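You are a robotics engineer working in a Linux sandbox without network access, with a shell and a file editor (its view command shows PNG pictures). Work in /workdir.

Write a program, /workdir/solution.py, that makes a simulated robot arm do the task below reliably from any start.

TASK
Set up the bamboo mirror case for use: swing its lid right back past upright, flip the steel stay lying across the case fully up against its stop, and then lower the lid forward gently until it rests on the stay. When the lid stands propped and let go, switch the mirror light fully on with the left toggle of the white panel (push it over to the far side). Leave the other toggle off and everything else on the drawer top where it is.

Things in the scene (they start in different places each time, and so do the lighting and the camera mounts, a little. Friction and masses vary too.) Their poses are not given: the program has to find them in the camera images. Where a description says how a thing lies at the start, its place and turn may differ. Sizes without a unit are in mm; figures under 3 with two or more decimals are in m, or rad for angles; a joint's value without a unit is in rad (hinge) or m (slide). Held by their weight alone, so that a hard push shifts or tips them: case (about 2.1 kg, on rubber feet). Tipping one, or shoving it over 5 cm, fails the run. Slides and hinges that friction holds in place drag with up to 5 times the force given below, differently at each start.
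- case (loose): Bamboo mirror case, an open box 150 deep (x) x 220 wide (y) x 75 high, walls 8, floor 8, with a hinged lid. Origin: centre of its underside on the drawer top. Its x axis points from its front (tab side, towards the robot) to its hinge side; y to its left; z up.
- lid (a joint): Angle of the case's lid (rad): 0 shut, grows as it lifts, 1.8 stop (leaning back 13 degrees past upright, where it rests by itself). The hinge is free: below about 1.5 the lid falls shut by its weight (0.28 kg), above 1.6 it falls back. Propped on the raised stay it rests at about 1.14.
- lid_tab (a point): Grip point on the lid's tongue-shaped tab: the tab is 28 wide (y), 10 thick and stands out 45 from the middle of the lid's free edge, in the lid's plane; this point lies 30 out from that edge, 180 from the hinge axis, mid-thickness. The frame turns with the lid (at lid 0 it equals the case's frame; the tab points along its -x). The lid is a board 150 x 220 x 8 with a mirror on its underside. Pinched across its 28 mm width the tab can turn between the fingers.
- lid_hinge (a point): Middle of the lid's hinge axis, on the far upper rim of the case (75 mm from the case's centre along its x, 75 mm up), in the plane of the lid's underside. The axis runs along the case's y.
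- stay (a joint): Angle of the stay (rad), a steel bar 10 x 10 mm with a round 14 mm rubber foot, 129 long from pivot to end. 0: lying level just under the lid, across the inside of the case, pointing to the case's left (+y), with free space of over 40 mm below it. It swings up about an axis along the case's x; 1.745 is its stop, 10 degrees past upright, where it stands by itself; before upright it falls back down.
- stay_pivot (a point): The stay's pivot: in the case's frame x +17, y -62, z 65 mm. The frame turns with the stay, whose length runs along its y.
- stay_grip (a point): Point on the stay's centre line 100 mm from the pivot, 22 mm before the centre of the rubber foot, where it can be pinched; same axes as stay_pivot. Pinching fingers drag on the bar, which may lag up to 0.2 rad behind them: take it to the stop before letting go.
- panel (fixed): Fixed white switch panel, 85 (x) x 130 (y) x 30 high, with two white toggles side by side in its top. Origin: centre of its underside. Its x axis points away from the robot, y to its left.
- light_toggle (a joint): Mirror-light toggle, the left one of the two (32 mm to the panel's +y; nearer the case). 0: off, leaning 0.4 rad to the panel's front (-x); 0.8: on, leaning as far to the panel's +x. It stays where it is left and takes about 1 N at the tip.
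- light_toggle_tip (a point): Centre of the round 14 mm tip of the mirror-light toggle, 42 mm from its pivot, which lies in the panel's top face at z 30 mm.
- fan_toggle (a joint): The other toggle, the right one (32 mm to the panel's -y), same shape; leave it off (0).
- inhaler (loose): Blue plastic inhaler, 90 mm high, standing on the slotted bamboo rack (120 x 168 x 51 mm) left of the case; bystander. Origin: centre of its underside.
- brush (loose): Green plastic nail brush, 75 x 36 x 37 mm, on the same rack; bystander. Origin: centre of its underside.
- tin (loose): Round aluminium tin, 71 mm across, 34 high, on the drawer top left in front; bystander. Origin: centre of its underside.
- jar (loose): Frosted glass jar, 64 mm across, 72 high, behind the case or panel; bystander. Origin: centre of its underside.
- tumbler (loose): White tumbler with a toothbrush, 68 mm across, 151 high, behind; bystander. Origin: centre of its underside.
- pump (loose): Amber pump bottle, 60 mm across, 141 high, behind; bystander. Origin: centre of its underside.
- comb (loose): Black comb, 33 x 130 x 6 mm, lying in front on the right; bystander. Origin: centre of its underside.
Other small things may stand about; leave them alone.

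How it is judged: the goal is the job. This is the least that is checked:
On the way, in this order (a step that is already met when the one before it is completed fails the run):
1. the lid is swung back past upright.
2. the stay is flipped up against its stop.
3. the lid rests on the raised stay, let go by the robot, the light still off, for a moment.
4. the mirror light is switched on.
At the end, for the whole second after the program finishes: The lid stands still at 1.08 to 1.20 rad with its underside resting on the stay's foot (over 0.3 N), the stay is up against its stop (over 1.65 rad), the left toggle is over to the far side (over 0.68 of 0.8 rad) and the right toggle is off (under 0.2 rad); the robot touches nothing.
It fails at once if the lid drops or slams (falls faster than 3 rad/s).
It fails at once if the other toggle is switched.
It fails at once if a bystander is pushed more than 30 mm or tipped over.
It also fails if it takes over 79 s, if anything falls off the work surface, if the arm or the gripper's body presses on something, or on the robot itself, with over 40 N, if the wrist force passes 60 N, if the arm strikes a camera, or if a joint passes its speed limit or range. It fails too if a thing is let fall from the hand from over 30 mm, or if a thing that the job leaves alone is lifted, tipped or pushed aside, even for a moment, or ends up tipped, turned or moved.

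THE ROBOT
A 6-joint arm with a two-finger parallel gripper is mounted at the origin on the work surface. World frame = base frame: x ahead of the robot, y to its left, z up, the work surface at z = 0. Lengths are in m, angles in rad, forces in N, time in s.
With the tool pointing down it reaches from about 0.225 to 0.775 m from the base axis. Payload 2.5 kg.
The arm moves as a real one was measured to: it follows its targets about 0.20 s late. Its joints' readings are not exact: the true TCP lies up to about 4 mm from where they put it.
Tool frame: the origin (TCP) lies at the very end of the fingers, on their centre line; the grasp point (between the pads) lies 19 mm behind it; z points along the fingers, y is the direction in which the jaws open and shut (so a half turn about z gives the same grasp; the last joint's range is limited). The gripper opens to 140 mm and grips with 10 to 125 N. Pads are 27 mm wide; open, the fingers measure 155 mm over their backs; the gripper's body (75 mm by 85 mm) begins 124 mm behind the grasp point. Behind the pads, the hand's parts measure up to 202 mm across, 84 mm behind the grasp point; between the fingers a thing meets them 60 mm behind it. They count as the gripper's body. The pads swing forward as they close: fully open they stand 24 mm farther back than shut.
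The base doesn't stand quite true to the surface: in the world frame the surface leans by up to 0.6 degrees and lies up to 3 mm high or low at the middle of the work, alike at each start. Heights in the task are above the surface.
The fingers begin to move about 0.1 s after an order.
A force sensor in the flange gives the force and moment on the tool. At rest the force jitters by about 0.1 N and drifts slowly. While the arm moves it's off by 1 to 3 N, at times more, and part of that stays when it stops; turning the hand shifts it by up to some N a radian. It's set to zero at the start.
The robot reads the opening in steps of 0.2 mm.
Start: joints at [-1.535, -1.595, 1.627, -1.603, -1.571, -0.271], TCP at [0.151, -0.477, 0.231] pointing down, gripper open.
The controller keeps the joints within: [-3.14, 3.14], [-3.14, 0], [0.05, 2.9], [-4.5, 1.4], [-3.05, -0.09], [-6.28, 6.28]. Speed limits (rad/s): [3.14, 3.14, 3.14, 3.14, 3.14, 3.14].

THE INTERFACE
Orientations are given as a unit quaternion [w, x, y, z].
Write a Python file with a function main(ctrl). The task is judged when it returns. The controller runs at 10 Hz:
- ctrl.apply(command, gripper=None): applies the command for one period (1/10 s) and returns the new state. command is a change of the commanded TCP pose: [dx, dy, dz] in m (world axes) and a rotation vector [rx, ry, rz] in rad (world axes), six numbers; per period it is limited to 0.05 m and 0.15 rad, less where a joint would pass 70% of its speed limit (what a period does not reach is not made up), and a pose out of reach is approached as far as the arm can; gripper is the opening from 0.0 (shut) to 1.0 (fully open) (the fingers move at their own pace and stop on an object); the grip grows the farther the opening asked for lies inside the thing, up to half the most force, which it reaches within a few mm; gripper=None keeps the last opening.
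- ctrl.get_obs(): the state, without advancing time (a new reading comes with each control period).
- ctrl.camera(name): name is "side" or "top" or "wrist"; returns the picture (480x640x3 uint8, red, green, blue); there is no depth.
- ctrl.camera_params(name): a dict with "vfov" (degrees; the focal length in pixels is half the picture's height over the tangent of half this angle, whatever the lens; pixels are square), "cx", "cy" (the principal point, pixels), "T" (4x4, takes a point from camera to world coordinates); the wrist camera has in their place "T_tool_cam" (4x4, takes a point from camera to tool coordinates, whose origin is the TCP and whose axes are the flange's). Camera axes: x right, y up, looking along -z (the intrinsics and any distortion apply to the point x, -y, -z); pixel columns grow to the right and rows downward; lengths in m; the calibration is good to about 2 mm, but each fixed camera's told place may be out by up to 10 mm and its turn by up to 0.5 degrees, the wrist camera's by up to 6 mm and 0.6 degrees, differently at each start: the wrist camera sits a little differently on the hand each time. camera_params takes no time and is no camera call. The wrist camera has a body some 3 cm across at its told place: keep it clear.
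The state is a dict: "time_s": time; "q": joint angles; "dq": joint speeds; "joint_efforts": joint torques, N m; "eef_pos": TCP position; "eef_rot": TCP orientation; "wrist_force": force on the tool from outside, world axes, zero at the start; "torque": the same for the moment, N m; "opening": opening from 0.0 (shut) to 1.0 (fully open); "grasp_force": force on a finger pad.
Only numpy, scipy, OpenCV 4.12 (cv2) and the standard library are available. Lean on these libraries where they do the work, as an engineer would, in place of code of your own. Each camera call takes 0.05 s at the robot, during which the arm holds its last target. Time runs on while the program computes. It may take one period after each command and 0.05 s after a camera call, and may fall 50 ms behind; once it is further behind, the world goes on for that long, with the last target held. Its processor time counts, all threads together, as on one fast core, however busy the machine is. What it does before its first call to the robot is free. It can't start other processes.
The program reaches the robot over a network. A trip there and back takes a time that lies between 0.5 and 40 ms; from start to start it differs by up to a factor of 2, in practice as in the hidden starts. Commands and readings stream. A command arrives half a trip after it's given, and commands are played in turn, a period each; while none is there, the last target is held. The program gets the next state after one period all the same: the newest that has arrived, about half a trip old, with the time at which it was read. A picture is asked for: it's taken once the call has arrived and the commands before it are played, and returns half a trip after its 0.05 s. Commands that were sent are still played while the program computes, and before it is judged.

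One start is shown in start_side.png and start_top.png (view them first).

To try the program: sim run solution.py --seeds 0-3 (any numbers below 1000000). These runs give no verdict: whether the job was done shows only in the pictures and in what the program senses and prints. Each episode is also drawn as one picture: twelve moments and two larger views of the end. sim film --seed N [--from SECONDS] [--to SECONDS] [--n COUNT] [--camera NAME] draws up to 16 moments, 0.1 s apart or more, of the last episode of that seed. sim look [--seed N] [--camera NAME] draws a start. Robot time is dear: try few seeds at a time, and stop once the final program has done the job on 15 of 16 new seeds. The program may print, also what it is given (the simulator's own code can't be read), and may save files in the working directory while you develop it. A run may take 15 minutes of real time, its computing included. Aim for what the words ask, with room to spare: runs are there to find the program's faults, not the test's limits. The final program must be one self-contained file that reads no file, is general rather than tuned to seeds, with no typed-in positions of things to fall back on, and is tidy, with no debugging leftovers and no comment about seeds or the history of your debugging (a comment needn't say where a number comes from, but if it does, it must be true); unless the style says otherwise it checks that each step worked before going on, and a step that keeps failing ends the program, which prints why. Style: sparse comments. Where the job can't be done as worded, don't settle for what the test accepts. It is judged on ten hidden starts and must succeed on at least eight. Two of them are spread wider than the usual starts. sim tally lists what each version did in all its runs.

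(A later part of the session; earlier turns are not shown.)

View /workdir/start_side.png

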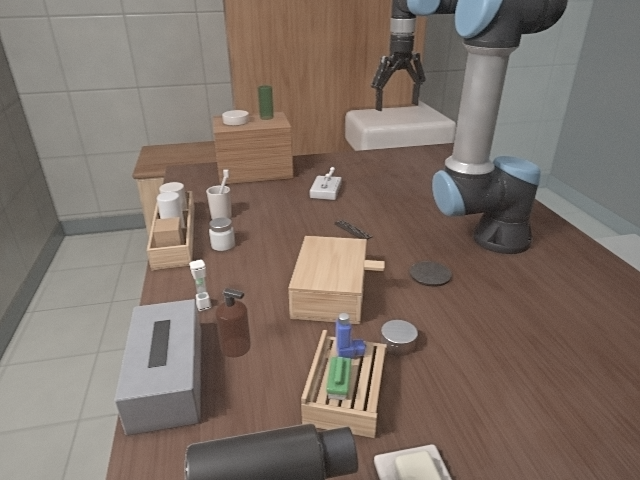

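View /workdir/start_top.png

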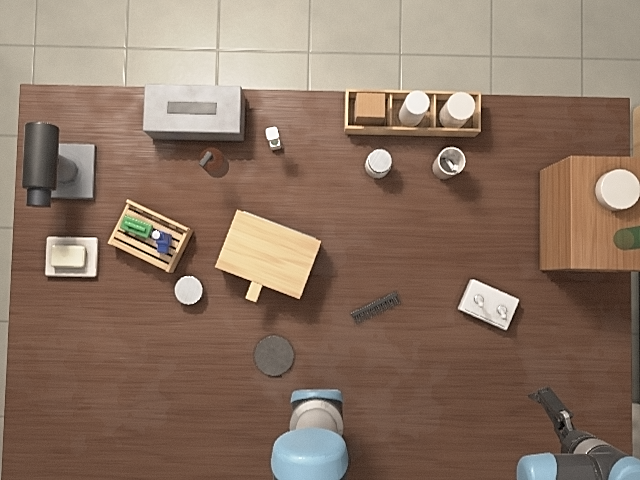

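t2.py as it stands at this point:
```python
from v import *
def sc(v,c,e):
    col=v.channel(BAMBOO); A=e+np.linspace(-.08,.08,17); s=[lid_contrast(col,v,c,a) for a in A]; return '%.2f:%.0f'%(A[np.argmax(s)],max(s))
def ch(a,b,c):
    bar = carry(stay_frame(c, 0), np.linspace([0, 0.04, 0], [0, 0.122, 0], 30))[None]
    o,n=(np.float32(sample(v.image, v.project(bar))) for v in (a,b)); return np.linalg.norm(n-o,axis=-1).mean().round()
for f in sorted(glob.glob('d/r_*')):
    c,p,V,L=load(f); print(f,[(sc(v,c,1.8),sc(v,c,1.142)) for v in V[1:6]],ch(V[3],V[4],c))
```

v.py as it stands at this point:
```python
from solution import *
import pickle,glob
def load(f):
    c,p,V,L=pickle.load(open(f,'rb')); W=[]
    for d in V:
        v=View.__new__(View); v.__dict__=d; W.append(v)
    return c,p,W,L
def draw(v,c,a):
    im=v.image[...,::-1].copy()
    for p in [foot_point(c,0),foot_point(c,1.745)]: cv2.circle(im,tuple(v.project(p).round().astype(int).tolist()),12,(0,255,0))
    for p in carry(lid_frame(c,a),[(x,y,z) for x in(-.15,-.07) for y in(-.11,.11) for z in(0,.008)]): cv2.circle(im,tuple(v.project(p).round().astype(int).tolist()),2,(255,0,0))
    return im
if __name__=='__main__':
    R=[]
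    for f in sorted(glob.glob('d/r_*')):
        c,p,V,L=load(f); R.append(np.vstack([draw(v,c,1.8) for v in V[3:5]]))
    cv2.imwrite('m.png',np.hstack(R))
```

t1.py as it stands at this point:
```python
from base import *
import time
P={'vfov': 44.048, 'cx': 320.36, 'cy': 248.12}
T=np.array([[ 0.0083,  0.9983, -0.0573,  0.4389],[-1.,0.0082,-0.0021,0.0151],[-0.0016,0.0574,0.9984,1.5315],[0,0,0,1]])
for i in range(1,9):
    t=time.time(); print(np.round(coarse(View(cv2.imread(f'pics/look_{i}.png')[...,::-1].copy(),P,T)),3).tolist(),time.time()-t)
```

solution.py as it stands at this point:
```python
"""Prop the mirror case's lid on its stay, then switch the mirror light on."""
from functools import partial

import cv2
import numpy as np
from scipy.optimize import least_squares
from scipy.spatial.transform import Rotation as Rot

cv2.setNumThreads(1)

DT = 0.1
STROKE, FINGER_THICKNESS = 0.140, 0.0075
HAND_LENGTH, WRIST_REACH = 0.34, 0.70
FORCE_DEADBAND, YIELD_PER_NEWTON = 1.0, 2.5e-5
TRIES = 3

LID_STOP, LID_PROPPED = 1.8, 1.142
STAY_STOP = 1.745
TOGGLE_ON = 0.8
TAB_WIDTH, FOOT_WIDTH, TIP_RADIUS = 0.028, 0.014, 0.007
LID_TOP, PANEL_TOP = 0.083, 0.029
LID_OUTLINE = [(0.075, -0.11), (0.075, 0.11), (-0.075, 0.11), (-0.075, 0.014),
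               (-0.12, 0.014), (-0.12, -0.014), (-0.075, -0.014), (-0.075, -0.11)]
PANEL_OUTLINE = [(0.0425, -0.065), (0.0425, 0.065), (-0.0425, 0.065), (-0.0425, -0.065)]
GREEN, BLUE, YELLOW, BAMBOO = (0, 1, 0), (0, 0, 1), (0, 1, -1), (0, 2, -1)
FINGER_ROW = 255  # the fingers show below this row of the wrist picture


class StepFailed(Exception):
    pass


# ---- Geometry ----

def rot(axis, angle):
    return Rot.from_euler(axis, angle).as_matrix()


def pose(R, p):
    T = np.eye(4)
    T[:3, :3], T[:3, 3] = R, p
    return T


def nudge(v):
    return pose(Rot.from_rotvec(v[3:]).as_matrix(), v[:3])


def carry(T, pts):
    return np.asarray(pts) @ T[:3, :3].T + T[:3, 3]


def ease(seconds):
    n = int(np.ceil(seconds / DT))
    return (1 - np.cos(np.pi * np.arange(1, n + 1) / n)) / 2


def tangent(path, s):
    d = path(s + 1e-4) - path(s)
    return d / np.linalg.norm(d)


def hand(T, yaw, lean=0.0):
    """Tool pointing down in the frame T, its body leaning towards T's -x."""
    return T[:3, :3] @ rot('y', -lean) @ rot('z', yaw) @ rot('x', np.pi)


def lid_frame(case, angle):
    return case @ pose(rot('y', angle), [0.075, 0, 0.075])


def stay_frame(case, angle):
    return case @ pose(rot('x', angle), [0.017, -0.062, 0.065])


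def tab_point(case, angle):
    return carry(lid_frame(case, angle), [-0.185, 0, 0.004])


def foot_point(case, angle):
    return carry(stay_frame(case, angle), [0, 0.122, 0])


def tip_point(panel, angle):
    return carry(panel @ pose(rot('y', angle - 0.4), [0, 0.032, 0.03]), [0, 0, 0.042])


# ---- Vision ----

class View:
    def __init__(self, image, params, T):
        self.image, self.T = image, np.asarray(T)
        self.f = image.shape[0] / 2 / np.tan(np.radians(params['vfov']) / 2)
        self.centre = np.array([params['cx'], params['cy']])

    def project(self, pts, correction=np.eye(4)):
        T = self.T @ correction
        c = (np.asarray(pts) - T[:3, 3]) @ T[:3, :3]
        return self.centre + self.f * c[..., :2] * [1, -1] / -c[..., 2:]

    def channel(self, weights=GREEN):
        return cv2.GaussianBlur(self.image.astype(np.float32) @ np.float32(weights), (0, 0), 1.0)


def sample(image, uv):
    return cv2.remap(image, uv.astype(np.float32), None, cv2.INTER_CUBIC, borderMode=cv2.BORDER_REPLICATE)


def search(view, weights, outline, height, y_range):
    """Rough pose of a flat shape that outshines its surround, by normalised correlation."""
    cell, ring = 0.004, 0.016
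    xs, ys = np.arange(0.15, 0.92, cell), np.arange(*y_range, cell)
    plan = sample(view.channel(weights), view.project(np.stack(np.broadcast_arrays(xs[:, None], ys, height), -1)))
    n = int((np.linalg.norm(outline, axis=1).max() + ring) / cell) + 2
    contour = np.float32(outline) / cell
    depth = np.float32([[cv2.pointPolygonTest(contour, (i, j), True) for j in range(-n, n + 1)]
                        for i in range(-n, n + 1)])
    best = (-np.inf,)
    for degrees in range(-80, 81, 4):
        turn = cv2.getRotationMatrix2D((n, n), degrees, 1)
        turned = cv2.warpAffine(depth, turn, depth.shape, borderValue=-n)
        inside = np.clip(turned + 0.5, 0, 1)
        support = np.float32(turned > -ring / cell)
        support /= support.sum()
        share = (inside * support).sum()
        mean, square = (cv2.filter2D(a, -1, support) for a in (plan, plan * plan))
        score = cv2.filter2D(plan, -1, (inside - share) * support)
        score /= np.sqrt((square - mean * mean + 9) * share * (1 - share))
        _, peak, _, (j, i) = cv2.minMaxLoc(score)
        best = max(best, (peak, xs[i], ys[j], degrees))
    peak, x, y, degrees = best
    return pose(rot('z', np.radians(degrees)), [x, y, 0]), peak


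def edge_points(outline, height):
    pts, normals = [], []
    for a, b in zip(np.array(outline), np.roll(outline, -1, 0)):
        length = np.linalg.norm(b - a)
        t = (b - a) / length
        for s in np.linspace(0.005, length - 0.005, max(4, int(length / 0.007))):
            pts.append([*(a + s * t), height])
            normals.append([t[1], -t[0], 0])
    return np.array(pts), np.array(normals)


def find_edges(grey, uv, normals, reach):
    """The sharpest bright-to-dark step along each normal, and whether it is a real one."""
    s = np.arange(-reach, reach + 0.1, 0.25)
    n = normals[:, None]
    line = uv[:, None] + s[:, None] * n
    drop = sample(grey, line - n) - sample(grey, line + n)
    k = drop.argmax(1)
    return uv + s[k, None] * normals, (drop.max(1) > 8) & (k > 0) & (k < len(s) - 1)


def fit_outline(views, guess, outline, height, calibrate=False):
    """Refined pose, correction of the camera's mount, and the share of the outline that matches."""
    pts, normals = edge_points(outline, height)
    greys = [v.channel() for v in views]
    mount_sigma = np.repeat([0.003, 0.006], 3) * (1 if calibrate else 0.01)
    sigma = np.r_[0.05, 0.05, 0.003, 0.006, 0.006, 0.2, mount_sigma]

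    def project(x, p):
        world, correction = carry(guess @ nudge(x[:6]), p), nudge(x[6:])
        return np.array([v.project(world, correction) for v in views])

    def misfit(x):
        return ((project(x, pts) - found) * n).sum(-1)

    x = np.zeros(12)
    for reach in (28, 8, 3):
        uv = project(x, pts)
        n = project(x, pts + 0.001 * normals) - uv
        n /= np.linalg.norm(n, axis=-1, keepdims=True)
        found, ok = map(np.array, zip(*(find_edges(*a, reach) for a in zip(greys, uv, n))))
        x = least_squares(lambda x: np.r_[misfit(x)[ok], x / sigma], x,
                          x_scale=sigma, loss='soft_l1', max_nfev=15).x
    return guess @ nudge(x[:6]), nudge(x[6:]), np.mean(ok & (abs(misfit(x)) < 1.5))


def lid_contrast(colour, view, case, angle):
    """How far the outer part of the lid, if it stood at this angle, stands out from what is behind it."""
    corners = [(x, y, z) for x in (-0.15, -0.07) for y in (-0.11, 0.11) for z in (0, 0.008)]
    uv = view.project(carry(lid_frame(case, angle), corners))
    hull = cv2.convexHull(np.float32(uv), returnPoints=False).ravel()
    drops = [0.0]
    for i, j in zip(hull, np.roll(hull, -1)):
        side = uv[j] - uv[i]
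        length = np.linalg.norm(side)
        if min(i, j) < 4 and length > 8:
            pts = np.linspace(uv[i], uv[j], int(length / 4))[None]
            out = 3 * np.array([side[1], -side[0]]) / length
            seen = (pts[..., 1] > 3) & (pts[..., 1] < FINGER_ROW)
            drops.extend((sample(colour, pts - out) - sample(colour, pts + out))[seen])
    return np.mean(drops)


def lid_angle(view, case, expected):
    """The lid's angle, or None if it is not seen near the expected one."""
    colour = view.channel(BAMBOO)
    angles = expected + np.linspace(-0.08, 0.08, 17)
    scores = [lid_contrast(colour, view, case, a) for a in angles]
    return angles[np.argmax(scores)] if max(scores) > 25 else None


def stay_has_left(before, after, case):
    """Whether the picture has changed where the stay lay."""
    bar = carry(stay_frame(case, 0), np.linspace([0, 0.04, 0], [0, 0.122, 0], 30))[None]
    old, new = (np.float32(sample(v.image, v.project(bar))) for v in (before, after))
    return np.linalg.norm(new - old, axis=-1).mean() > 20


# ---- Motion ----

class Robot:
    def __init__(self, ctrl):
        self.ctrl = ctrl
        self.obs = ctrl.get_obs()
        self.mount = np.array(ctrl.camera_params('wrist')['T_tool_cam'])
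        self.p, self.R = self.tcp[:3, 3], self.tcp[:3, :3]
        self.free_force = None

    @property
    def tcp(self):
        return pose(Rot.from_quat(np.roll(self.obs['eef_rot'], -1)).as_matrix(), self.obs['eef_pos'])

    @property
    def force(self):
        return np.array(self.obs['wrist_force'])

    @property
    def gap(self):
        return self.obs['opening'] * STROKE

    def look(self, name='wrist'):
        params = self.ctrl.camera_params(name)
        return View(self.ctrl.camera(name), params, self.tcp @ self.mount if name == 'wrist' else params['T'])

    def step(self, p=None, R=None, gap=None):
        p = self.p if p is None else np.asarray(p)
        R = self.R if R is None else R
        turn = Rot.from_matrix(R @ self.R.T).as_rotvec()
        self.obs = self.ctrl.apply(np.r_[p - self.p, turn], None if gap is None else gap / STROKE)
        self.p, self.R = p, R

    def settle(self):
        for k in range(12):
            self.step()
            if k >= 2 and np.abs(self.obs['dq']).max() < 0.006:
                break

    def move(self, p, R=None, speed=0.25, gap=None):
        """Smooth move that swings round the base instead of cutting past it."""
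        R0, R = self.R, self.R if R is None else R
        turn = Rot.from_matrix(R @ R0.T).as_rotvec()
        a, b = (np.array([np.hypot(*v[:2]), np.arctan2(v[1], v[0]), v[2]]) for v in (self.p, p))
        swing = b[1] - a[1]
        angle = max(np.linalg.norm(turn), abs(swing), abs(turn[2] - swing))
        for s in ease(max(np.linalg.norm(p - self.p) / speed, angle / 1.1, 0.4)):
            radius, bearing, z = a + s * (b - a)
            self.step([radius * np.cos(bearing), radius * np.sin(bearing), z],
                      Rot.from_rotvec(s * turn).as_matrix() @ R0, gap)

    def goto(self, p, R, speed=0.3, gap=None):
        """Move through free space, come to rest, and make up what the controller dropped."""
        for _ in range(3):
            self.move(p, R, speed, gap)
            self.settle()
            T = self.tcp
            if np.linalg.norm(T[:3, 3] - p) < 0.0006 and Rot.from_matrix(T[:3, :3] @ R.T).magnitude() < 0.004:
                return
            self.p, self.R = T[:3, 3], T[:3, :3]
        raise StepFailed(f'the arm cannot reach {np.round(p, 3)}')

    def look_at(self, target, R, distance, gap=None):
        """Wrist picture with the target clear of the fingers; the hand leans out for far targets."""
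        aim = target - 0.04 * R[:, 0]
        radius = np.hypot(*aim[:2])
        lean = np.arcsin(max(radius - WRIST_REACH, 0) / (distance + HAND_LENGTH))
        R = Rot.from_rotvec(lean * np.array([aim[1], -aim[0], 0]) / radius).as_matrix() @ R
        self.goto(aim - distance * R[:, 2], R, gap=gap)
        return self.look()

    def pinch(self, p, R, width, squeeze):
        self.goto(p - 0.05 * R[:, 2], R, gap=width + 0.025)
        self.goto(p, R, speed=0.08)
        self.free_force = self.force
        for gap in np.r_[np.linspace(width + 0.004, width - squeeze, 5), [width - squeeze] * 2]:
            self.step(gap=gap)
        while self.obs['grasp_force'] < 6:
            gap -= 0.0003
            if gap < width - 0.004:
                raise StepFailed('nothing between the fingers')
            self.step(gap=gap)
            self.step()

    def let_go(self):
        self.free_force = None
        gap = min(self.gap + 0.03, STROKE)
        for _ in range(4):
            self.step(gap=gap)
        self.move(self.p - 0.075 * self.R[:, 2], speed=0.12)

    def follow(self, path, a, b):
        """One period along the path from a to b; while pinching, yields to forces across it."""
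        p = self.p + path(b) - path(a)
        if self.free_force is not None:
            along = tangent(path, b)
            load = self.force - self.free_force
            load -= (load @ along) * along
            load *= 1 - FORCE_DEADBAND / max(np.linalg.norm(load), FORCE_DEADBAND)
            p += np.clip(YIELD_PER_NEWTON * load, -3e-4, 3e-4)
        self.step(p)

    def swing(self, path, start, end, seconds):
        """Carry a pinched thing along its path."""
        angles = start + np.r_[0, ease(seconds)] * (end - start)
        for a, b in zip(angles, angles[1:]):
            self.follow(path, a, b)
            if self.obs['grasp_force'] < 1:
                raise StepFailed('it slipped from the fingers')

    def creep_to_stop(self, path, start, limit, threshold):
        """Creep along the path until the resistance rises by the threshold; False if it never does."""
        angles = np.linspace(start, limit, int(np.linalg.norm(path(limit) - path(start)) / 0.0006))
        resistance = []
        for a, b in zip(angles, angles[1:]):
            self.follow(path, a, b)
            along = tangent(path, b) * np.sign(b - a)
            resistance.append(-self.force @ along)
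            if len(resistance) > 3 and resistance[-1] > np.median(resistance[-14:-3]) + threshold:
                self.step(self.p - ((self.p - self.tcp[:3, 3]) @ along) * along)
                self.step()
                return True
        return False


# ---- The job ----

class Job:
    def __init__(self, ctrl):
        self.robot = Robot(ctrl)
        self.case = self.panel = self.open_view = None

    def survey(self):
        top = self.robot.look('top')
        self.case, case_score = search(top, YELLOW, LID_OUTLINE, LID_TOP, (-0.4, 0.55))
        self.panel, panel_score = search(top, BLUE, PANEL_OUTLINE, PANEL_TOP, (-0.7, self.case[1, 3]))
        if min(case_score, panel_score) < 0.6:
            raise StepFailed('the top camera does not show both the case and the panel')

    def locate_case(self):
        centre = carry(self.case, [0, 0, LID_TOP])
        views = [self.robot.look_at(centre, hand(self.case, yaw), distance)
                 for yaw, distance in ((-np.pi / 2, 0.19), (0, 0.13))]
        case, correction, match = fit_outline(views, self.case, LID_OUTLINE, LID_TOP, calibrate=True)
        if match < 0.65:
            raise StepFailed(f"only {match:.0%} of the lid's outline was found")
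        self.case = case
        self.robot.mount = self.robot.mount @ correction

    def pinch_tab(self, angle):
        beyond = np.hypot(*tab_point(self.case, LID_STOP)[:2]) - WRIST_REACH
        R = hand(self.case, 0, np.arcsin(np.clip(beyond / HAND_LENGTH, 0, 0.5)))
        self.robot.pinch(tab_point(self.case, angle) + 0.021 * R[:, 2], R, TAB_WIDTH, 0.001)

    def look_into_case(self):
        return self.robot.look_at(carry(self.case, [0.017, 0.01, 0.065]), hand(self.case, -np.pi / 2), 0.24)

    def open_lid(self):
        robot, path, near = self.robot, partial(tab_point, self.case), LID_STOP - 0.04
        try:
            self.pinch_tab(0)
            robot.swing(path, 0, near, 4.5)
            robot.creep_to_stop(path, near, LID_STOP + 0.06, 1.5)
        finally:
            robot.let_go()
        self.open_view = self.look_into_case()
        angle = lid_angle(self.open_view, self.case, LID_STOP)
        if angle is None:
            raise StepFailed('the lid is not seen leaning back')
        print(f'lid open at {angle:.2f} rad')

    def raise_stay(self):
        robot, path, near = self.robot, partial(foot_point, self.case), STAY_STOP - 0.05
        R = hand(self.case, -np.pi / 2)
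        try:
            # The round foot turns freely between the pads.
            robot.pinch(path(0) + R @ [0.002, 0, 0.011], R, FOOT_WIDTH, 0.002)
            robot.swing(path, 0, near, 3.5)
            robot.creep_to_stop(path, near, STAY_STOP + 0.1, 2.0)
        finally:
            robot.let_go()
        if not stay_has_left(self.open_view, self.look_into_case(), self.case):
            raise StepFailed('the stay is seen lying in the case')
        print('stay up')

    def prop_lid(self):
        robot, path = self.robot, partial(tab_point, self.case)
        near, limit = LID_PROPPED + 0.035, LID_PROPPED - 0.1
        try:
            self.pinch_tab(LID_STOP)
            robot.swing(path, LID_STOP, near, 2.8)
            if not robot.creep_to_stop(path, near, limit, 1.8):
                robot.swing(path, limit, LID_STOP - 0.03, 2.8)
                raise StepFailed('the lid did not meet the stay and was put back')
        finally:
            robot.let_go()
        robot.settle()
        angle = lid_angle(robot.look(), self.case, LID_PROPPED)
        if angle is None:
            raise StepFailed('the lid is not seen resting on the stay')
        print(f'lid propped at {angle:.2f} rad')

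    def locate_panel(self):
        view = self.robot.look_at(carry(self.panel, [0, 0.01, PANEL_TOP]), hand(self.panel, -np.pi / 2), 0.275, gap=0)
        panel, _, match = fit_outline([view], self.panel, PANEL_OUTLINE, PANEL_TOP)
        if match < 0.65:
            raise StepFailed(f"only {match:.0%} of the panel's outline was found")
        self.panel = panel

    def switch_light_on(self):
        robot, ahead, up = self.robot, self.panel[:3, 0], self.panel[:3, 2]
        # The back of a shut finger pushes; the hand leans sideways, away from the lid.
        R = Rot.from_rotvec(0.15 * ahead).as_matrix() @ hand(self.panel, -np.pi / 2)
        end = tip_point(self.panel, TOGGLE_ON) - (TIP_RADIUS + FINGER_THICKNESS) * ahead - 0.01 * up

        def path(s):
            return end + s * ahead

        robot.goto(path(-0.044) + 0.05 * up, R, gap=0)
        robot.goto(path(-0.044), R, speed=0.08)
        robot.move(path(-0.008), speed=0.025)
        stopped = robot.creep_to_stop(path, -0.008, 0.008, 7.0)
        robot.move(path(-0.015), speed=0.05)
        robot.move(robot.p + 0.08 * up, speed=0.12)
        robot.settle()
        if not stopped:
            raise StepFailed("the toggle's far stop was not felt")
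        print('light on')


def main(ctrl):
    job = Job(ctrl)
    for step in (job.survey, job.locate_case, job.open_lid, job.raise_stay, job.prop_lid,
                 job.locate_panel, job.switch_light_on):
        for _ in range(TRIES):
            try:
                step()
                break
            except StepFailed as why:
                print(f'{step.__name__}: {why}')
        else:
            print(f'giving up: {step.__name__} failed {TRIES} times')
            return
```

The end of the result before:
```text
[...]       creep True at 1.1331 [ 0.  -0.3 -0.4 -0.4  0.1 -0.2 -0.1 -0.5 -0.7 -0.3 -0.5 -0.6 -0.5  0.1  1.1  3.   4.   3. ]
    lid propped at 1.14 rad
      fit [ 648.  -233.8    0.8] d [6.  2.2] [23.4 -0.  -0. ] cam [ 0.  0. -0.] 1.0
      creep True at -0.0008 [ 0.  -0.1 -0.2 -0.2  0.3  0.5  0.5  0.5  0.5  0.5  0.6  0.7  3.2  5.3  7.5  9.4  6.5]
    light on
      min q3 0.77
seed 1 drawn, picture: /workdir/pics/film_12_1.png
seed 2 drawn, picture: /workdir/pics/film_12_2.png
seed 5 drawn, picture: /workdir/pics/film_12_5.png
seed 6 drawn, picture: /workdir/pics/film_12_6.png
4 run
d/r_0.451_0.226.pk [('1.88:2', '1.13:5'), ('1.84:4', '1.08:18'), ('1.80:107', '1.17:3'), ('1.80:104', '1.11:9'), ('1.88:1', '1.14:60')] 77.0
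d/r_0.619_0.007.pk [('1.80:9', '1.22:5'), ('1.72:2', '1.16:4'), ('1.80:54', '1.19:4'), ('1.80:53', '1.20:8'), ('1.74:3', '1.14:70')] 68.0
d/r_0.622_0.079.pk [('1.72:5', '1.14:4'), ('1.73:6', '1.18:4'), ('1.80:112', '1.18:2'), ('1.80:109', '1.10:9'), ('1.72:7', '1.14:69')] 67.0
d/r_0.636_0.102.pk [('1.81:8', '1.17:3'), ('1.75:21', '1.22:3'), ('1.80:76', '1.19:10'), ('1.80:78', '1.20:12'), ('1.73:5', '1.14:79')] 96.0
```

```bash
cd /workdir; python3 - <<'E'
s=open('solution.py').read()
a=s.index("    def pinch(self"); b=s.index("    def let_go")
s=s[:a]+'''    def give(self, axes):
        """Small shift that eases the load on a pinched thing; axes projects onto the yielding directions."""
        if self.free_force is None:
            return np.zeros(3)
        load = axes @ (self.force - self.free_force)
        load *= 1 - FORCE_DEADBAND / max(np.linalg.norm(load), FORCE_DEADBAND)
        return np.clip(YIELD_PER_NEWTON * load, -3e-4, 3e-4)

    def pinch(self, p, R, width, squeeze):
        """Come down on a thing and grip it lightly, centring the hand on it by feel."""
        self.goto(p - 0.05 * R[:, 2], R, gap=width + 0.025)
        self.goto(p, R, speed=0.08)
        self.free_force = self.force
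        jaws = np.outer(R[:, 1], R[:, 1])
        for gap in np.r_[np.linspace(width + 0.003, width - squeeze, 8), [width - squeeze] * 3]:
            self.step(self.p + 2 * self.give(jaws), gap=gap)
        while self.obs['grasp_force'] < 6:
            gap -= 0.0003
            if gap < width - 0.004:
                raise StepFailed('nothing between the fingers')
            self.step(gap=gap)
            self.step()

'''+s[b:]
a=s.index("        p = self.p + path(b)"); b=s.index("    def swing")
s=s[:a]+'''        along = tangent(path, b)
        self.step(self.p + path(b) - path(a) + self.give(np.eye(3) - np.outer(along, along)))

'''+s[b:]
s=s.replace("1.0, 2.5e-5","1.0, 3e-5")
s=s.replace("            robot.creep_to_stop(path, near, STAY_STOP","            stopped = robot.creep_to_stop(path, near, STAY_STOP")
s=s.replace("        print('stay up')","""        if not stopped:
            raise StepFailed("the stay's stop was not felt")
        print('stay up against its stop')""")
s=s.replace("print('light on')","print('light toggle pushed to its far stop')")
open('solution.py','w').write(s)
E
rm d/r_*; cat solution.py tail_probe.py > probe.py; sim run probe.py --seeds 100-103 | grep -v drawn; python3 t2.py
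```

View /workdir/pics/film_12_6.png

```text
seed 100: ran (53.97 s, 0.42 s of it while the program computed)
  peaks (forces smoothed over 0.04 s; joint_speed as a share of its limit): {'wrist_N': 13.76, 'joint_speed': 0.5}
  printed:
      fit [589.2   4.7   0.2] d [ 7.2 16.7] [-11.4  -0.3  -0.1] cam [0.5 2.8 0.2] 0.99
      swing t 14.3 maxF [1.9 1.4 3.9] endF [-0.9  1.   0.5] give [ 0.7  0.1 -0.8] grip 13.1 12.9
      creep True at 1.8131 [ 0.  -0.  -0.1 -0.1  0.   0.3  0.2  0.  -0.3 -0.3 -0.  -0.1 -0.2 -0.2 -0.4 -0.3  0.   4.4  4.1  4. ]
    lid open at 1.80 rad
      swing t 27.5 maxF [2.8 1.3 1.6] endF [1.8 0.3 0.1] give [ 0.6 -0.  -0.2] grip 7.6 7.6
      creep True at 1.7587 [ 0.  -0.3 -0.2 -0.3 -0.3 -0.3 -0.5 -0.4 -0.3 -0.3 -0.4 -0.5 -0.3  1.3  3.7  5.3  3.8]
    stay up against its stop
      swing t 39.4 maxF [1.7 1.7 2.9] endF [-0.8 -1.1  2.2] give [-0.1 -0.4  0.5] grip 12.5 13.0
      creep True at 1.1353 [ 0.   0.1 -0.  -0.1 -0.2  0.1  0.3  0.5  0.2  0.1  0.2  0.1  0.1  0.6  2.   3.6  2.2]
    lid propped at 1.14 rad
      fit [ 621.5 -290.    -1.6] d [ 7.5 14. ] [20.8 -0.  -0. ] cam [ 0. -0.  0.] 1.0
      creep True at -0.0012 [ 0.   0.4  0.8  0.9  0.9  0.9  1.1  1.4  1.4  1.5  1.6  3.1  5.4  7.7 10.5 11.9  8.5]
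    light toggle pushed to its far stop
      min q3 0.75
seed 101: ran (54.19 s, 0.43 s of it while the program computed)
  peaks (forces smoothed over 0.04 s; joint_speed as a share of its limit): {'wrist_N': 12.36, 'joint_speed': 0.5}
  printed:
      fit [564.3  94.1   1.2] d [2.3 6.1] [-11.2  -0.1   0.1] cam [-0.6  1.  -1. ] 0.99
      swing t 15.1 maxF [1.9 4.4 3.4] endF [-0.3 -2.5  1. ] give [ 0.4 -1.7 -0.5] grip 12.9 12.8
      creep True at 1.8143 [ 0.   0.5  0.5  0.2  0.5  0.3  0.4  0.5  0.5 -0.1  0.2 -0.  -0.1  0.1  0.  -0.2 -0.3  3.   4.8  4.3]
    lid open at 1.80 rad
      swing t 28.3 maxF [2.9 1.6 1.5] endF [-1.9  0.2  0.1] give [-0.8  0.   0.2] grip 7.5 7.6
      creep True at 1.7601 [ 0.   0.1 -0.  -0.1 -0.1  0.  -0.3 -0.2 -0.3 -0.  -0.5 -0.6 -0.1 -0.   2.9  4.9  3.4]
    stay up against its stop
      swing t 40.3 maxF [1.6 2.9 2.1] endF [-0.3  2.2  1.6] give [-0.1  0.6  0.4] grip 12.5 12.7
      creep True at 1.1352 [ 0.  -0.  -0.2 -0.2 -0.1  0.2  0.1  0.2  0.3  0.1  0.2  0.2  0.1  0.8  2.3  3.4  2.3]
    lid propped at 1.14 rad
      fit [ 534.9 -257.7    0.1] d [0.9 2.3] [20.1 -0.  -0. ] cam [ 0.  0. -0.] 1.0
      creep True at -0.0002 [ 0.  -0.2  0.  -0.   0.2  0.4  0.5  0.5  0.6  0.7  0.9  0.7  1.4  4.1  6.3  8.6 10.6  7.7]
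    light toggle pushed to its far stop
      min q3 0.8
seed 102: ran (53.68 s, 0.44 s of it while the program computed)
  peaks (forces smoothed over 0.04 s; joint_speed as a share of its limit): {'wrist_N': 12.21, 'joint_speed': 0.5}
  printed:
      fit [567.8 116.   -1.9] d [-10.2  -4. ] [-11.8   0.    0.2] cam [ 0.2 -3.9  1.3] 0.99
      swing t 15.2 maxF [1.6 3.4 3. ] endF [-0.8 -2.5  0.5] give [ 0.3 -1.  -0.5] grip 13.3 13.4
      creep True at 1.8074 [ 0.   0.1  0.  -0.  -0.  -0.1 -0.4 -0.1 -0.1 -0.2  0.2 -0.4  0.1  0.  -0.3  2.3  4.1  3.7]
    lid open at 1.79 rad
      swing t 28.2 maxF [3.3 2.3 1.7] endF [-1.9  0.3  0.4] give [-1.   0.1  0.2] grip 7.7 7.8
      creep True at 1.76 [ 0.   0.2 -0.2 -0.1 -0.2 -0.2 -0.4 -0.4 -0.2  0.1  0.  -0.3  0.1  0.1  3.1  4.9  3.5]
    stay up against its stop
      swing t 40.1 maxF [2.2 2.8 2.5] endF [0.4 1.8 1.2] give [-0.   0.4  0.2] grip 13.1 13.2
      creep True at 1.1361 [ 0.   0.  -0.1 -0.   0.  -0.  -0.1  0.3 -0.   0.2 -0.1 -0.1  0.7  1.7  3.4  4.4  3.2]
    lid propped at 1.13 rad
      fit [ 578.5 -204.8   -2.6] d [-11.5  -4.8] [35.4  0.   0. ] cam [-0. -0.  0.] 1.0
      creep True at -0.0016 [ 0.   0.1  0.4  0.6  0.5  0.7  0.7  1.1  1.   0.6  1.5  3.7  6.1  8.6 10.2  6.9]
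    light toggle pushed to its far stop
      min q3 0.78
seed 103: ran (55.21 s, 0.45 s of it while the program computed)
  peaks (forces smoothed over 0.04 s; joint_speed as a share of its limit): {'wrist_N': 14.65, 'joint_speed': 0.5}
  printed:
      fit [534.9 122.   -0.1] d [  0.9 -14. ] [ 0.8 -0.   0.4] cam [-3.   1.5  0.4] 1.0
      swing t 15.2 maxF [1.8 2.5 2.7] endF [-0.7  0.7  0.6] give [ 0.5  0.7 -0.6] grip 13.0 12.9
      creep True at 1.8096 [ 0.   0.3  0.3  0.3 -0.4 -0.2  0.  -0.3 -0.1 -0.1  0.  -0.1  0.1  0.2  0.2  1.2  5.1  4.6  4.7]
    lid open at 1.80 rad
      swing t 28.2 maxF [1.3 2.2 1.9] endF [ 0.9 -0.2  1.2] give [-0.1  0.1  0.2] grip 7.6 7.7
      creep True at 1.7599 [ 0.   0.1  0.4 -0.   0.2  0.1 -0.1  0.1  0.1  0.2  0.2  0.   0.3  0.2  3.4  4.7  3.1]
    stay up against its stop
      swing t 40.2 maxF [1.9 1.4 2.3] endF [ 0.1 -0.1  2.2] give [-0.   0.1  0.1] grip 12.6 12.9
      creep True at 1.1361 [ 0.   0.2  0.5 -0.2  0.  -0.3 -0.1 -0.1  0.3  0.1  0.2  0.1  0.2  1.5  3.1  4.7  3.1]
    lid propped at 1.14 rad
      fit [ 501.9 -417.3   -1.8] d [ -0.1 -21.3] [-4.8  0.  -0. ] cam [ 0. -0.  0.] 1.0
      creep True at -0.0011 [ 0.   0.3  0.7  0.9  0.9  0.8  0.9  1.4  1.4  1.3  1.2  2.4  4.7  7.  10.1 11.9  8.5]
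    light toggle pushed to its far stop
      min q3 0.89
4 run
d/r_0.535_0.122.pk [('1.74:3', '1.16:4'), ('1.77:1', '1.13:3'), ('1.80:111', '1.19:15'), ('1.80:110', '1.21:11'), ('1.83:2', '1.14:93')] 78.0
d/r_0.564_0.094.pk [('1.74:2', '1.17:11'), ('1.88:0', '1.19:2'), ('1.80:98', '1.09:13'), ('1.80:98', '1.10:16'), ('1.83:1', '1.14:77')] 78.0
d/r_0.568_0.116.pk [('1.79:3', '1.12:5'), ('1.72:4', '1.16:1'), ('1.79:86', '1.09:20'), ('1.79:86', '1.10:19'), ('1.85:4', '1.13:104')] 107.0
d/r_0.589_0.005.pk [('1.78:8', '1.08:4'), ('1.87:1', '1.15:3'), ('1.80:92', '1.10:7'), ('1.80:95', '1.10:13'), ('1.73:1', '1.14:78')] 61.0
```

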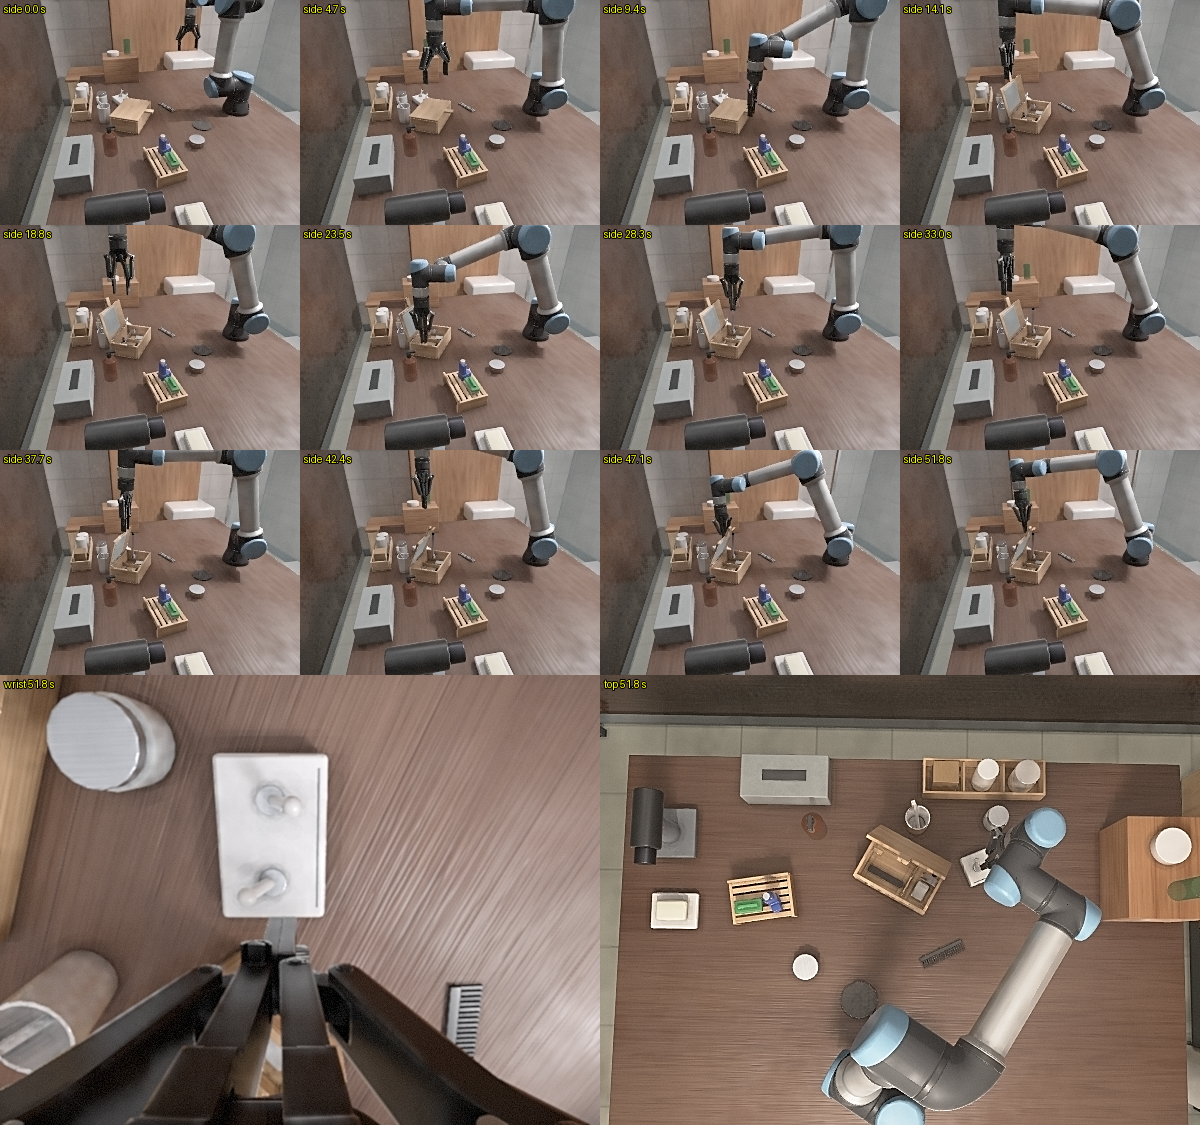

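```bash
cd /workdir; cat > t3.py <<'E'
from v import *
for d in (.02,.028,.035,.045):
  bad=[0,0];sil=0;n=0
  for f in sorted(glob.glob('d/r_*')):
    c,p,V,L=load(f)
    for a in np.arange(8)*np.pi/4:
        D=pose(rot('z',.05*(-1)**n),[d*np.cos(a),d*np.sin(a),0]); n+=1
        for k,(T,vs,o,h) in enumerate(((c,V[1:3],LID_OUTLINE,LID_TOP),(p,V[6:7],PANEL_OUTLINE,PANEL_TOP))):
            r,_,m=fit_outline(vs,T@D,o,h,k==0)
            if np.linalg.norm((r-T)[:3,3])>.001: bad[k]+=1; sil+=m>.65
  print(d,bad,sil,n)
E
python3 t3.py; mkdir -p lk; for s in $(seq 200 247); do f=$(sim look --seed $s --camera top | awk '{print $2}'); cp $f lk/$s.png; done
cat > t1.py <<'E'
from solution import *
P={'vfov': 44.048, 'cx': 320.36, 'cy': 248.12}
T=np.array([[ 0.0083,  0.9983, -0.0573,  0.4389],[-1.,0.0082,-0.0021,0.0151],[-0.0016,0.0574,0.9984,1.5315],[0,0,0,1]])
I=[]
for i in range(200,248):
    im=cv2.imread(f'lk/{i}.png'); v=View(im[...,::-1].copy(),P,T)
    c,a=search(v,YELLOW,LID_OUTLINE,LID_TOP,(-.4,.55)); p,b=search(v,BLUE,PANEL_OUTLINE,PANEL_TOP,(-.7,c[1,3]))
    y=lambda T:round(np.degrees(np.arctan2(T[1,0],T[0,0])))
    print(i,round(a,2),round(b,2),c[:2,3].round(2),y(c),p[:2,3].round(2),y(p),np.linalg.norm(c[:2,3]-p[:2,3]).round(2))
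    for X,o,h in((c,LID_OUTLINE,LID_TOP),(p,PANEL_OUTLINE,PANEL_TOP)): cv2.polylines(im,[v.project(carry(X,[(*q,h) for q in o])).round().astype(np.int32)],True,(0,255,0),2)
    I.append(cv2.resize(im[90:370,100:580],None,fx=.6,fy=.6,interpolation=cv2.INTER_AREA))
cv2.imwrite('m.png',np.vstack([np.hstack(I[k:k+6]) for k in range(0,48,6)]))
E
python3 t1.py
```

View /workdir/m.png

```text
0.02 [0, 0] 0 32
0.028 [13, 0] 8 32
0.035 [26, 13] 8 32
0.045 [32, 27] 0 32
200 0.91 0.93 [0.57 0.2 ] 20 [ 0.56 -0.23] -20 0.44
201 0.9 0.94 [ 0.55 -0.05] 16 [ 0.51 -0.3 ] -8 0.26
202 0.92 0.93 [0.53 0.08] 16 [ 0.45 -0.23] 4 0.32
203 0.9 0.91 [0.56 0.1 ] -8 [ 0.57 -0.4 ] -20 0.51
204 0.91 0.94 [0.56 0.06] 0 [ 0.41 -0.42] -24 0.5
205 0.92 0.91 [0.57 0.12] 4 [ 0.46 -0.4 ] -28 0.53
206 0.86 0.93 [0.58 0.07] 20 [ 0.59 -0.29] 20 0.36
207 0.91 0.92 [ 0.56 -0.03] 0 [ 0.52 -0.31] 4 0.28
208 0.91 0.92 [0.61 0.16] 12 [ 0.49 -0.31] 24 0.49
209 0.91 0.93 [ 0.62 -0.  ] -4 [ 0.56 -0.29] 8 0.29
210 0.91 0.92 [ 0.56 -0.01] -16 [ 0.51 -0.34] 24 0.34
211 0.9 0.93 [0.52 0.16] 4 [ 0.5  -0.16] 12 0.33
212 0.9 0.92 [0.62 0.06] 12 [ 0.61 -0.28] 20 0.34
213 0.9 0.92 [0.48 0.17] 24 [ 0.44 -0.25] -4 0.42
214 0.91 0.92 [ 0.65 -0.03] -8 [ 0.51 -0.25] -32 0.26
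215 0.91 0.94 [ 0.53 -0.04] -8 [ 0.5  -0.34] 24 0.31
216 0.91 0.92 [0.6 0.2] 28 [ 0.55 -0.39] 8 0.59
217 0.91 0.93 [0.61 0.11] 4 [ 0.51 -0.4 ] 20 0.52
218 0.91 0.93 [0.54 0.11] -16 [ 0.47 -0.36] -40 0.47
219 0.9 0.93 [0.58 0.01] -4 [ 0.6 -0.3] -4 0.32
220 0.9 0.92 [0.53 0.06] 36 [ 0.65 -0.2 ] 28 0.29
221 0.91 0.91 [ 0.58 -0.02] 0 [ 0.47 -0.39] -44 0.39
222 0.9 0.94 [0.52 0.17] 24 [ 0.57 -0.38] -4 0.55
223 0.91 0.94 [0.54 0.13] 12 [ 0.46 -0.39] -20 0.53
224 0.91 0.92 [ 0.52 -0.08] -40 [ 0.58 -0.36] 28 0.29
225 0.91 0.95 [0.61 0.01] -24 [ 0.46 -0.34] 0 0.38
226 0.89 0.92 [0.57 0.2 ] 24 [ 0.44 -0.24] -32 0.46
227 0.9 0.92 [0.51 0.19] 0 [ 0.54 -0.22] 20 0.4
228 0.9 0.92 [0.58 0.05] -16 [ 0.45 -0.29] 16 0.36
229 0.91 0.94 [0.49 0.19] 20 [ 0.61 -0.26] 8 0.47
230 0.91 0.93 [ 0.57 -0.06] 24 [ 0.43 -0.26] 32 0.24
231 0.9 0.93 [ 0.61 -0.01] -4 [ 0.6  -0.23] -8 0.22
232 0.91 0.91 [0.55 0.03] -28 [ 0.46 -0.31] 16 0.35
233 0.9 0.91 [ 0.63 -0.03] 0 [ 0.45 -0.4 ] 0 0.41
234 0.9 0.91 [0.59 0.04] -20 [ 0.47 -0.17] -20 0.23
235 0.91 0.93 [ 0.54 -0.16] -20 [ 0.48 -0.44] 4 0.29
236 0.92 0.93 [ 0.53 -0.1 ] 12 [ 0.55 -0.41] 0 0.32
237 0.91 0.91 [ 0.59 -0.09] 12 [ 0.56 -0.38] 12 0.29
238 0.91 0.93 [0.59 0.19] 0 [ 0.59 -0.35] -24 0.54
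239 0.9 0.93 [ 0.53 -0.01] -24 [ 0.63 -0.23] 16 0.24
240 0.91 0.95 [ 0.57 -0.  ] -4 [ 0.61 -0.29] 0 0.29
241 0.91 0.92 [0.6  0.04] -4 [ 0.55 -0.36] -4 0.41
242 0.9 0.94 [0.62 0.04] -20 [ 0.64 -0.31] -12 0.34
243 0.91 0.91 [0.51 0.18] 20 [ 0.51 -0.25] 36 0.43
244 0.9 0.94 [ 0.55 -0.05] 8 [ 0.41 -0.3 ] 0 0.29
245 0.9 0.94 [0.59 0.14] -16 [ 0.53 -0.2 ] 4 0.35
246 0.91 0.93 [0.61 0.01] 8 [ 0.54 -0.4 ] 8 0.42
247 0.91 0.92 [0.61 0.12] -12 [ 0.57 -0.28] 20 0.4
```

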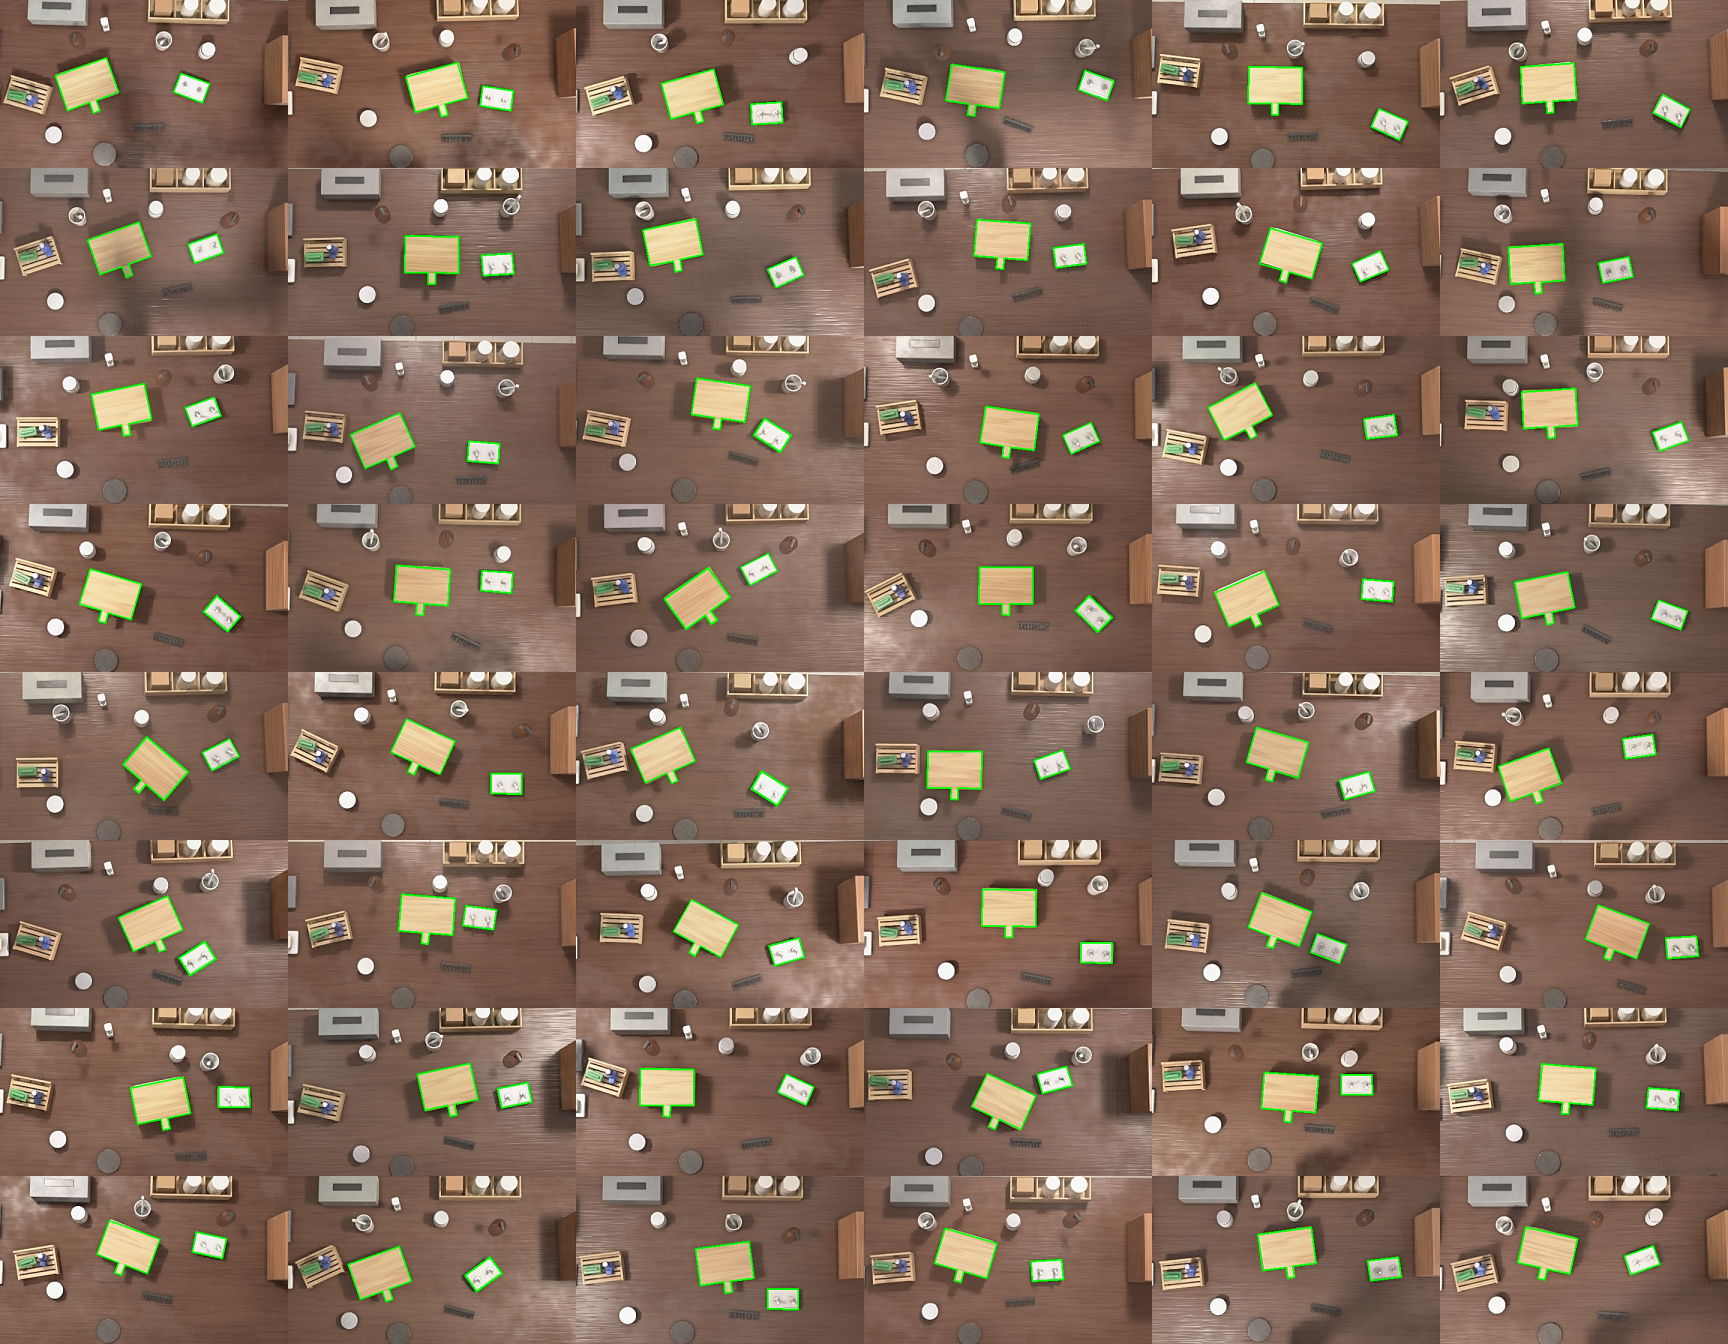

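```bash
cd /workdir; python3 - <<'E'
s=open('solution.py').read()
def rep(a,b):
    global s
    assert s.count(a)>=1,a
    s=s.replace(a,b)
rep("def search(view, weights, outline, height, y_range):","def search(view, weights, outline, height, x_range, y_range, turns=range(-80, 81, 4)):")
rep('''    xs, ys = np.arange(0.15, 0.92, cell), np.arange(*y_range, cell)
    plan = sample(view.channel(weights), view.project(np.stack(np.broadcast_arrays(xs[:, None], ys, height), -1)))
    n = int((np.linalg.norm(outline, axis=1).max() + ring) / cell) + 2
''','''    n = int((np.linalg.norm(outline, axis=1).max() + ring) / cell) + 2
    xs, ys = (np.arange(low - n * cell, high + n * cell, cell) for low, high in (x_range, y_range))
    plan = sample(view.channel(weights), view.project(np.stack(np.broadcast_arrays(xs[:, None], ys, height), -1)))
''')
rep("for degrees in range(-80, 81, 4):","for degrees in turns:")
rep("cv2.minMaxLoc(score)","cv2.minMaxLoc(score[n:-n, n:-n])"); rep("xs[i], ys[j]","xs[i + n], ys[j + n]")
rep("def edge_points",'''def search_near(view, weights, outline, height, guess):
    degrees = np.degrees(np.arctan2(guess[1, 0], guess[0, 0]))
    x_range, y_range = guess[:2, 3:] + [-0.05, 0.05]
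    return search(view, weights, outline, height, x_range, y_range, degrees + np.arange(-6, 7, 2))[0]


def edge_points''')
rep("LID_TOP, (-0.4, 0.55))","LID_TOP, (0.25, 0.8), (-0.35, 0.45))")
rep("PANEL_TOP, (-0.7, self","PANEL_TOP, (0.2, 0.8), (-0.65, self")
rep("        case, correction, match = fit_outline(views, self.case,","        guess = search_near(views[0], YELLOW, LID_OUTLINE, LID_TOP, self.case)\n        case, correction, match = fit_outline(views, guess,")
rep("        panel, _, match = fit_outline([view], self.panel,","        guess = search_near(view, BLUE, PANEL_OUTLINE, PANEL_TOP, self.panel)\n        panel, _, match = fit_outline([view], guess,")
rep("guess = search_near(views[0]","self.case = search_near(views[0]"); rep("fit_outline(views, guess, LID","fit_outline(views, self.case, LID")
rep("guess = search_near(view, BLUE","self.panel = search_near(view, BLUE"); rep("fit_outline([view], guess,","fit_outline([view], self.panel,")
rep("match < 0.65","match < 0.7")
rep("p - 0.05 * R[:, 2]","p - 0.06 * R[:, 2]")
rep("def tab_point(case, angle):\n",'def tab_point(case, angle):\n    """The point about which the pinched tab turns between the pads."""\n')
open('solution.py','w').write(s)
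E
sed -i 's/r,_,m=fit_outline(vs,T@D,/r,_,m=fit_outline(vs,search_near(vs[0],(YELLOW,BLUE)[k],o,h,T@D),/' t3.py; python3 t3.py
sed -i 's/(-.4,.55))/(.25,.8),(-.35,.45))/; s/(-.7,c/(.2,.8),(-.65,c/' t1.py
python3 - <<'E'
s=open('/workdir/t1.py').read()
s=s.replace("    print(i,","""    R=Rot.from_rotvec(.15*p[:3,0]).as_matrix()@hand(p,-np.pi/2); e=tip_point(p,.8)-.0145*p[:3,0]-[0,0,.01]
    H=np.array([(u*np.interp(d,[0,.065,.07,.14,.143,.24],[.014,.014,.02,.02,.038,.038]),w*np.interp(d,[0,.06,.08,.16,.24],[.008,.012,.033,.064,.064]),-d) for d in np.arange(0,.24,.005) for u in(-1,0,1) for w in(-1,0,1)])
    W=np.vstack([e+k*p[:3,0]+H@R.T for k in(-.044,0)])
    bd=lambda T,c,h:np.linalg.norm(np.maximum(abs(carry(np.linalg.inv(T),W)-c)-h,0),axis=1).min()
    cl=min(bd(lid_frame(c,1.14),[-.075,0,.004],[.075,.11,.004]),bd(c,[0,0,.0375],[.075,.11,.0375]))
    if cl<.1 or min(a,b)<.88: print(round(cl,3),i,""")
exec(s)
E
```

```text
0.02 [0, 0] 0 32
0.028 [0, 0] 0 32
0.035 [0, 0] 0 32
0.045 [0, 0] 0 32
0.083 201 0.9 0.93 [ 0.55 -0.05] 16 [ 0.51 -0.31] -8 0.26
0.192 206 0.87 0.93 [0.58 0.07] 20 [ 0.59 -0.29] 20 0.36
0.081 214 0.9 0.93 [ 0.65 -0.03] -8 [ 0.51 -0.25] -32 0.26
0.068 231 0.91 0.93 [ 0.61 -0.01] -4 [ 0.6  -0.23] -8 0.23
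0.073 234 0.91 0.92 [0.59 0.04] -20 [ 0.47 -0.17] -20 0.23
0.057 239 0.91 0.91 [ 0.53 -0.01] -24 [ 0.62 -0.23] 16 0.24
```

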